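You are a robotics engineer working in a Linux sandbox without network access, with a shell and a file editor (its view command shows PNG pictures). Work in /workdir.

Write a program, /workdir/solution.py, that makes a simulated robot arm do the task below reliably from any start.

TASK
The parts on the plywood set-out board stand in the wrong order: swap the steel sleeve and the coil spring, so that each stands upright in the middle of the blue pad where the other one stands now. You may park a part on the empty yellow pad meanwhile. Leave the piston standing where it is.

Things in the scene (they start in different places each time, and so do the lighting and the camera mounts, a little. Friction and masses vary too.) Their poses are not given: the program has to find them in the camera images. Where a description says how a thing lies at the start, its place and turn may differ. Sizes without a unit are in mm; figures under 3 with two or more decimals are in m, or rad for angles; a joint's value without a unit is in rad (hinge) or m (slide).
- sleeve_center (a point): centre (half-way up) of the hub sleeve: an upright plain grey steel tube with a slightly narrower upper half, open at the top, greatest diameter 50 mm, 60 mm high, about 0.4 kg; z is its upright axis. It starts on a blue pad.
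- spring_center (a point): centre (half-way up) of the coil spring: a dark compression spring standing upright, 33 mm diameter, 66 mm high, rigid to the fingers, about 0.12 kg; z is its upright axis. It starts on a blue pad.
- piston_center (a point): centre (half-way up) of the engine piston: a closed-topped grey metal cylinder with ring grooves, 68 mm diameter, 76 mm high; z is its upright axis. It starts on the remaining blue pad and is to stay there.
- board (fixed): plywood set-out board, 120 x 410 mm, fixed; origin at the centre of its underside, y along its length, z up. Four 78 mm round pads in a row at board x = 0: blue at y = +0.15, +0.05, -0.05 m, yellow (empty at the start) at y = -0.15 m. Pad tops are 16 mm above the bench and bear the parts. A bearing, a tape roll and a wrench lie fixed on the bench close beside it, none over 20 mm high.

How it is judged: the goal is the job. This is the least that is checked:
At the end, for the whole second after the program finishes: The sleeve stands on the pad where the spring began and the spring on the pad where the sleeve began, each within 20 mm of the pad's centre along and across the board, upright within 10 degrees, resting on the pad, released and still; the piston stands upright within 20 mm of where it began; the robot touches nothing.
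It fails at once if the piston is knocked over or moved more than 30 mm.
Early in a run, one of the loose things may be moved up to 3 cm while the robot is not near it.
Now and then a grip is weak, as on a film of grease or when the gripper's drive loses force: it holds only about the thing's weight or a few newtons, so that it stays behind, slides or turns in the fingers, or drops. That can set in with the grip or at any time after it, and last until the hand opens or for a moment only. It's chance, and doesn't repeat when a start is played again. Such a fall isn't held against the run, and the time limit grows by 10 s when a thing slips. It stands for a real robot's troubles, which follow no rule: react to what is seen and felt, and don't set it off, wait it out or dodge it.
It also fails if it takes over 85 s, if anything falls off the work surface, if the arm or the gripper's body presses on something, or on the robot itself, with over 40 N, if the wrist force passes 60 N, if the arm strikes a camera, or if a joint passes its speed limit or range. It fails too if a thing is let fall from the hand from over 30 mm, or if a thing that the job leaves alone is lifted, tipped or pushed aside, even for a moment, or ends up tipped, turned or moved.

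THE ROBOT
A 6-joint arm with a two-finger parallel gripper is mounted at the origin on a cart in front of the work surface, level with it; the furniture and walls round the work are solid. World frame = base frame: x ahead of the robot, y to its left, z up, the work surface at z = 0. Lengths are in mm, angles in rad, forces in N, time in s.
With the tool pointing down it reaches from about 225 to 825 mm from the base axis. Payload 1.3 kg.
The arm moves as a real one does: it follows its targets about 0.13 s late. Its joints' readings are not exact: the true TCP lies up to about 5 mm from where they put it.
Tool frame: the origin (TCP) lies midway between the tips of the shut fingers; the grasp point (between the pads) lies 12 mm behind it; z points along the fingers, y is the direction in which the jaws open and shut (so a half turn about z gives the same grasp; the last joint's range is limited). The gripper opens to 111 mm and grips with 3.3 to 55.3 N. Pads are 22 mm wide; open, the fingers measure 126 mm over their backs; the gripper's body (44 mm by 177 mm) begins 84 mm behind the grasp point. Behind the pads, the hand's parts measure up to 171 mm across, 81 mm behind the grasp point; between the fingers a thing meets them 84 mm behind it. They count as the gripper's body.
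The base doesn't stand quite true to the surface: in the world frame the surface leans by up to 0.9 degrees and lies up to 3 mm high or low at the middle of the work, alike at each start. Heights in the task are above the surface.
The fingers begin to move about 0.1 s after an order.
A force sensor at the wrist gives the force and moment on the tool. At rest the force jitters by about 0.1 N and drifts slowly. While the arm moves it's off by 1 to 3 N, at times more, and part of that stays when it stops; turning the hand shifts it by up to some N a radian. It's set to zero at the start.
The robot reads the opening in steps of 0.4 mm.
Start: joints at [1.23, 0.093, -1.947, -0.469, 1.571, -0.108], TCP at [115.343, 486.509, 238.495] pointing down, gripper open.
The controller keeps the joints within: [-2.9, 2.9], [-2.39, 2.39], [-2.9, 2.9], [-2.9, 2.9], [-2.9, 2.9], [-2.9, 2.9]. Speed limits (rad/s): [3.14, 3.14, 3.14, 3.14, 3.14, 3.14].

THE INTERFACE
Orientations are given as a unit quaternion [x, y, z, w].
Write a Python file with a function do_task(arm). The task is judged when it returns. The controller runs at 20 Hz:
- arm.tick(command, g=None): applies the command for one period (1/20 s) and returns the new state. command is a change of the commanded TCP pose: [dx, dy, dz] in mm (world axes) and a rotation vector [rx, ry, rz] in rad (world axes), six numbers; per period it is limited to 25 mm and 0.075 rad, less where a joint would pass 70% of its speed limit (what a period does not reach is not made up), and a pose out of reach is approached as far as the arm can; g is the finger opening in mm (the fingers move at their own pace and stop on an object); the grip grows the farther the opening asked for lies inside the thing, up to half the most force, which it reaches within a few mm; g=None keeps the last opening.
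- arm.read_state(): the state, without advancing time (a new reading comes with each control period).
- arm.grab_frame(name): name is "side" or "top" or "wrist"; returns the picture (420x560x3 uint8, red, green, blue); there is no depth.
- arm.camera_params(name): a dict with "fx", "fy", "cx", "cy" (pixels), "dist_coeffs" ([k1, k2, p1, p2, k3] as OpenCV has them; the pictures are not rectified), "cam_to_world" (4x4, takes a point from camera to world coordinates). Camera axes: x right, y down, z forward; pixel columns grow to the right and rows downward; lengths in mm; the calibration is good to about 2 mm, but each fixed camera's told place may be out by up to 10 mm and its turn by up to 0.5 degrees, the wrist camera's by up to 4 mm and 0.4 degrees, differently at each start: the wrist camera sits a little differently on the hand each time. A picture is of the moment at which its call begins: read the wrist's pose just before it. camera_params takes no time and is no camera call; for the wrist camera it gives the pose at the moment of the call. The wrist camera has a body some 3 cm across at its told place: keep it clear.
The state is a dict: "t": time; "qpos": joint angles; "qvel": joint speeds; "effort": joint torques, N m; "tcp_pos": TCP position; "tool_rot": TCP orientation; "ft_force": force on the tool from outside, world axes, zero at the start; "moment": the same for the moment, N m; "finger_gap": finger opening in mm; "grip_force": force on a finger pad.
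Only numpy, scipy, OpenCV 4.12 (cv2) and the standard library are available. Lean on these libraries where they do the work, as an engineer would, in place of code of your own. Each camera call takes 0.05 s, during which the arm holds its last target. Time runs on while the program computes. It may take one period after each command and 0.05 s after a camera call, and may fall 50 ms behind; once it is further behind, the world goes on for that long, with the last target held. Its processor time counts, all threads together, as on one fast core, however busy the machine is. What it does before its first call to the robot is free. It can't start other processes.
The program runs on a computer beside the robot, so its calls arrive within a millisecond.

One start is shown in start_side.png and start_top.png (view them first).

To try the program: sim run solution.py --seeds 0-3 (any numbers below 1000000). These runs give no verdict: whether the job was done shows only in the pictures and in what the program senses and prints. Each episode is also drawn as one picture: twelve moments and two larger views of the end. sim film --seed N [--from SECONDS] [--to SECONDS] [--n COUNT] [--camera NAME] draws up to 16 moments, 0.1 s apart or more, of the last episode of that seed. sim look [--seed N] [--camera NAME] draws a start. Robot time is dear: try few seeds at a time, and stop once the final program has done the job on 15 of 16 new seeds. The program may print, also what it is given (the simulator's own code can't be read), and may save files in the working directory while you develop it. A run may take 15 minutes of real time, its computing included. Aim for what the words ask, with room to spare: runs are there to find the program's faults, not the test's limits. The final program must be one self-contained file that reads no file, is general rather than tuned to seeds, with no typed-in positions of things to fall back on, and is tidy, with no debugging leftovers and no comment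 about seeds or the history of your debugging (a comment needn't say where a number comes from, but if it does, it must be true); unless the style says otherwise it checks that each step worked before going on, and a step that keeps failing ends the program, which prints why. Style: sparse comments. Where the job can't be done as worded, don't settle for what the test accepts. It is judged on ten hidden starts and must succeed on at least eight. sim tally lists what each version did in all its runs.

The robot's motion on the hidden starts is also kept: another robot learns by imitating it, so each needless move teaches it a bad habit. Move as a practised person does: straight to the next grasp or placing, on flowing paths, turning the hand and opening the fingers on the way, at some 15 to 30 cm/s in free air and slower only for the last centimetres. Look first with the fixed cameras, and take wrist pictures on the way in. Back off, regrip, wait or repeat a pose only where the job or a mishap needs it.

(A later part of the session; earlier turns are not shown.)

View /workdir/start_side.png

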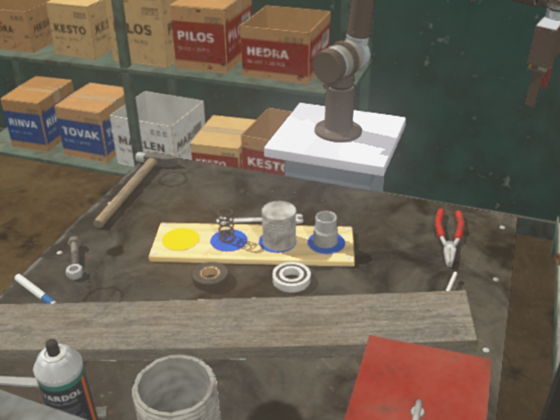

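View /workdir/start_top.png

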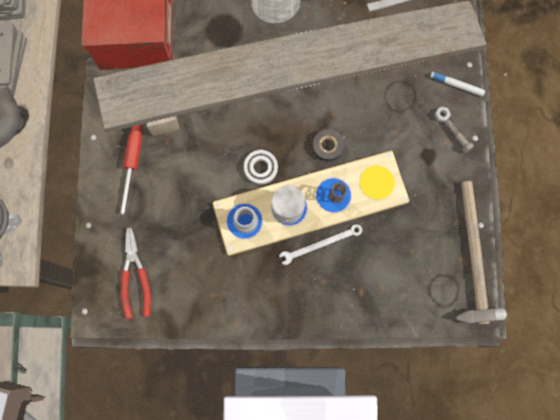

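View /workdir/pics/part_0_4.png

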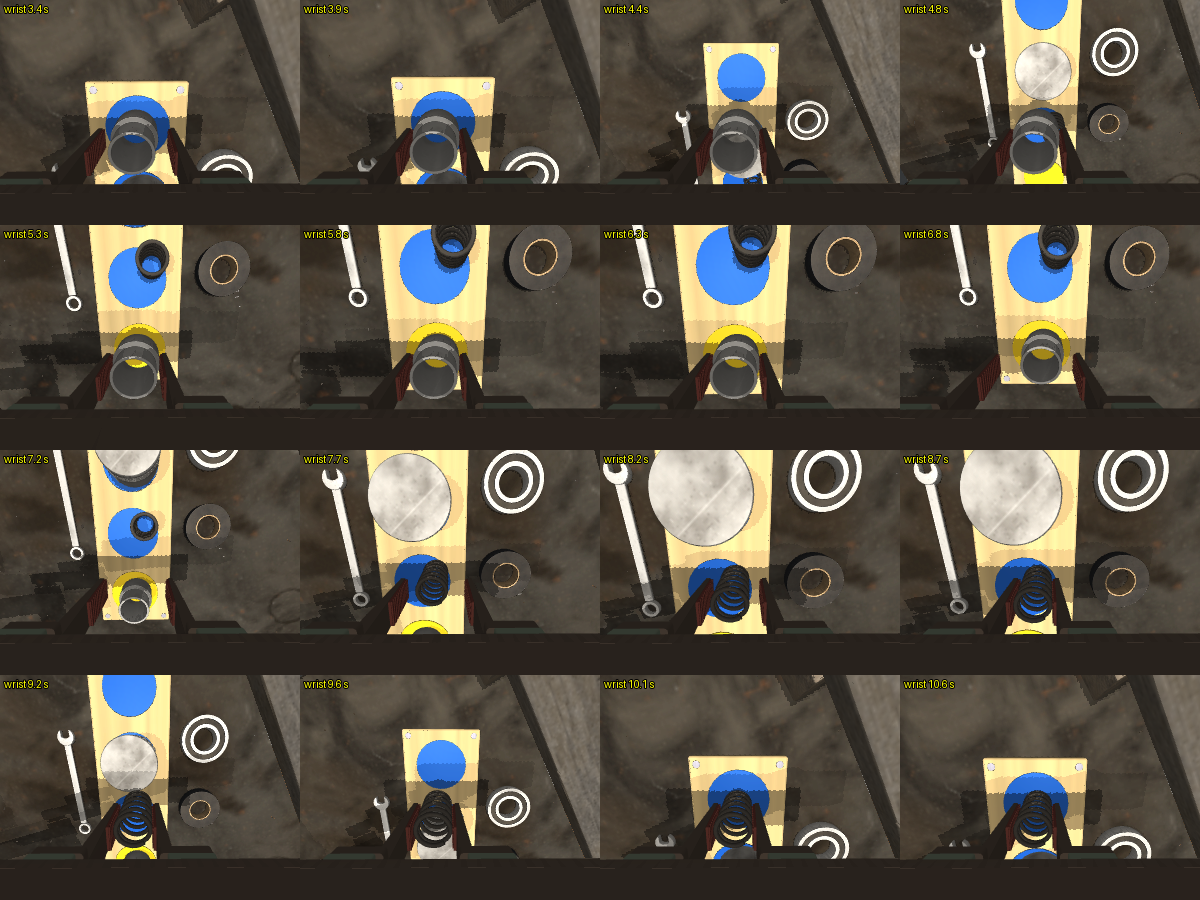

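```bash
cd /workdir; cat > kin.py <<'E'
import pickle,glob,numpy as np
from scipy.spatial.transform import Rotation as R
np.set_printoptions(precision=3,suppress=True)
S=[t[2] for f in glob.glob('data/run_*') for t in pickle.load(open(f,'rb'))[0]]
q=np.array([s['qpos'] for s in S]);p=np.array([s['tcp_pos'] for s in S]);M=R.from_quat([s['tool_rot'] for s in S]).as_matrix()
e=np.c_[np.cos(q[:,0]),np.sin(q[:,0]),0*q[:,0]];n=np.c_[-e[:,1],e[:,0],e[:,2]];z=e*0+[0,0,1]
cols=[z,n,M[:,:,2]]
for a in(q[:,1],q[:,1]-q[:,2],q[:,1]-q[:,2]+q[:,3]):
    a=a[:,None];cols+=[e*np.sin(a)+z*np.cos(a)]
A=np.stack(cols,2).reshape(-1,len(cols));x=np.linalg.lstsq(A,p.ravel(),rcond=None)[0];print(x,np.std(A@x-p.ravel()))
l=np.einsum('nij,ni->nj',M,n);a=np.arctan2(l[:,1],l[:,0]);print((a+q[:,5])[::100],(a-q[:,5])[::100])
E
python3 kin.py
```

```text
[206.05  53.7  223.85 410.59 337.32 158.19] 3.311166066892182e-13
[-1.571 -1.571 -1.571 -1.571 -1.571 -1.571 -1.571 -1.571 -1.571] [-1.356  1.558  1.117 -0.246  1.572  0.96  -0.116  2.284  2.281]
```

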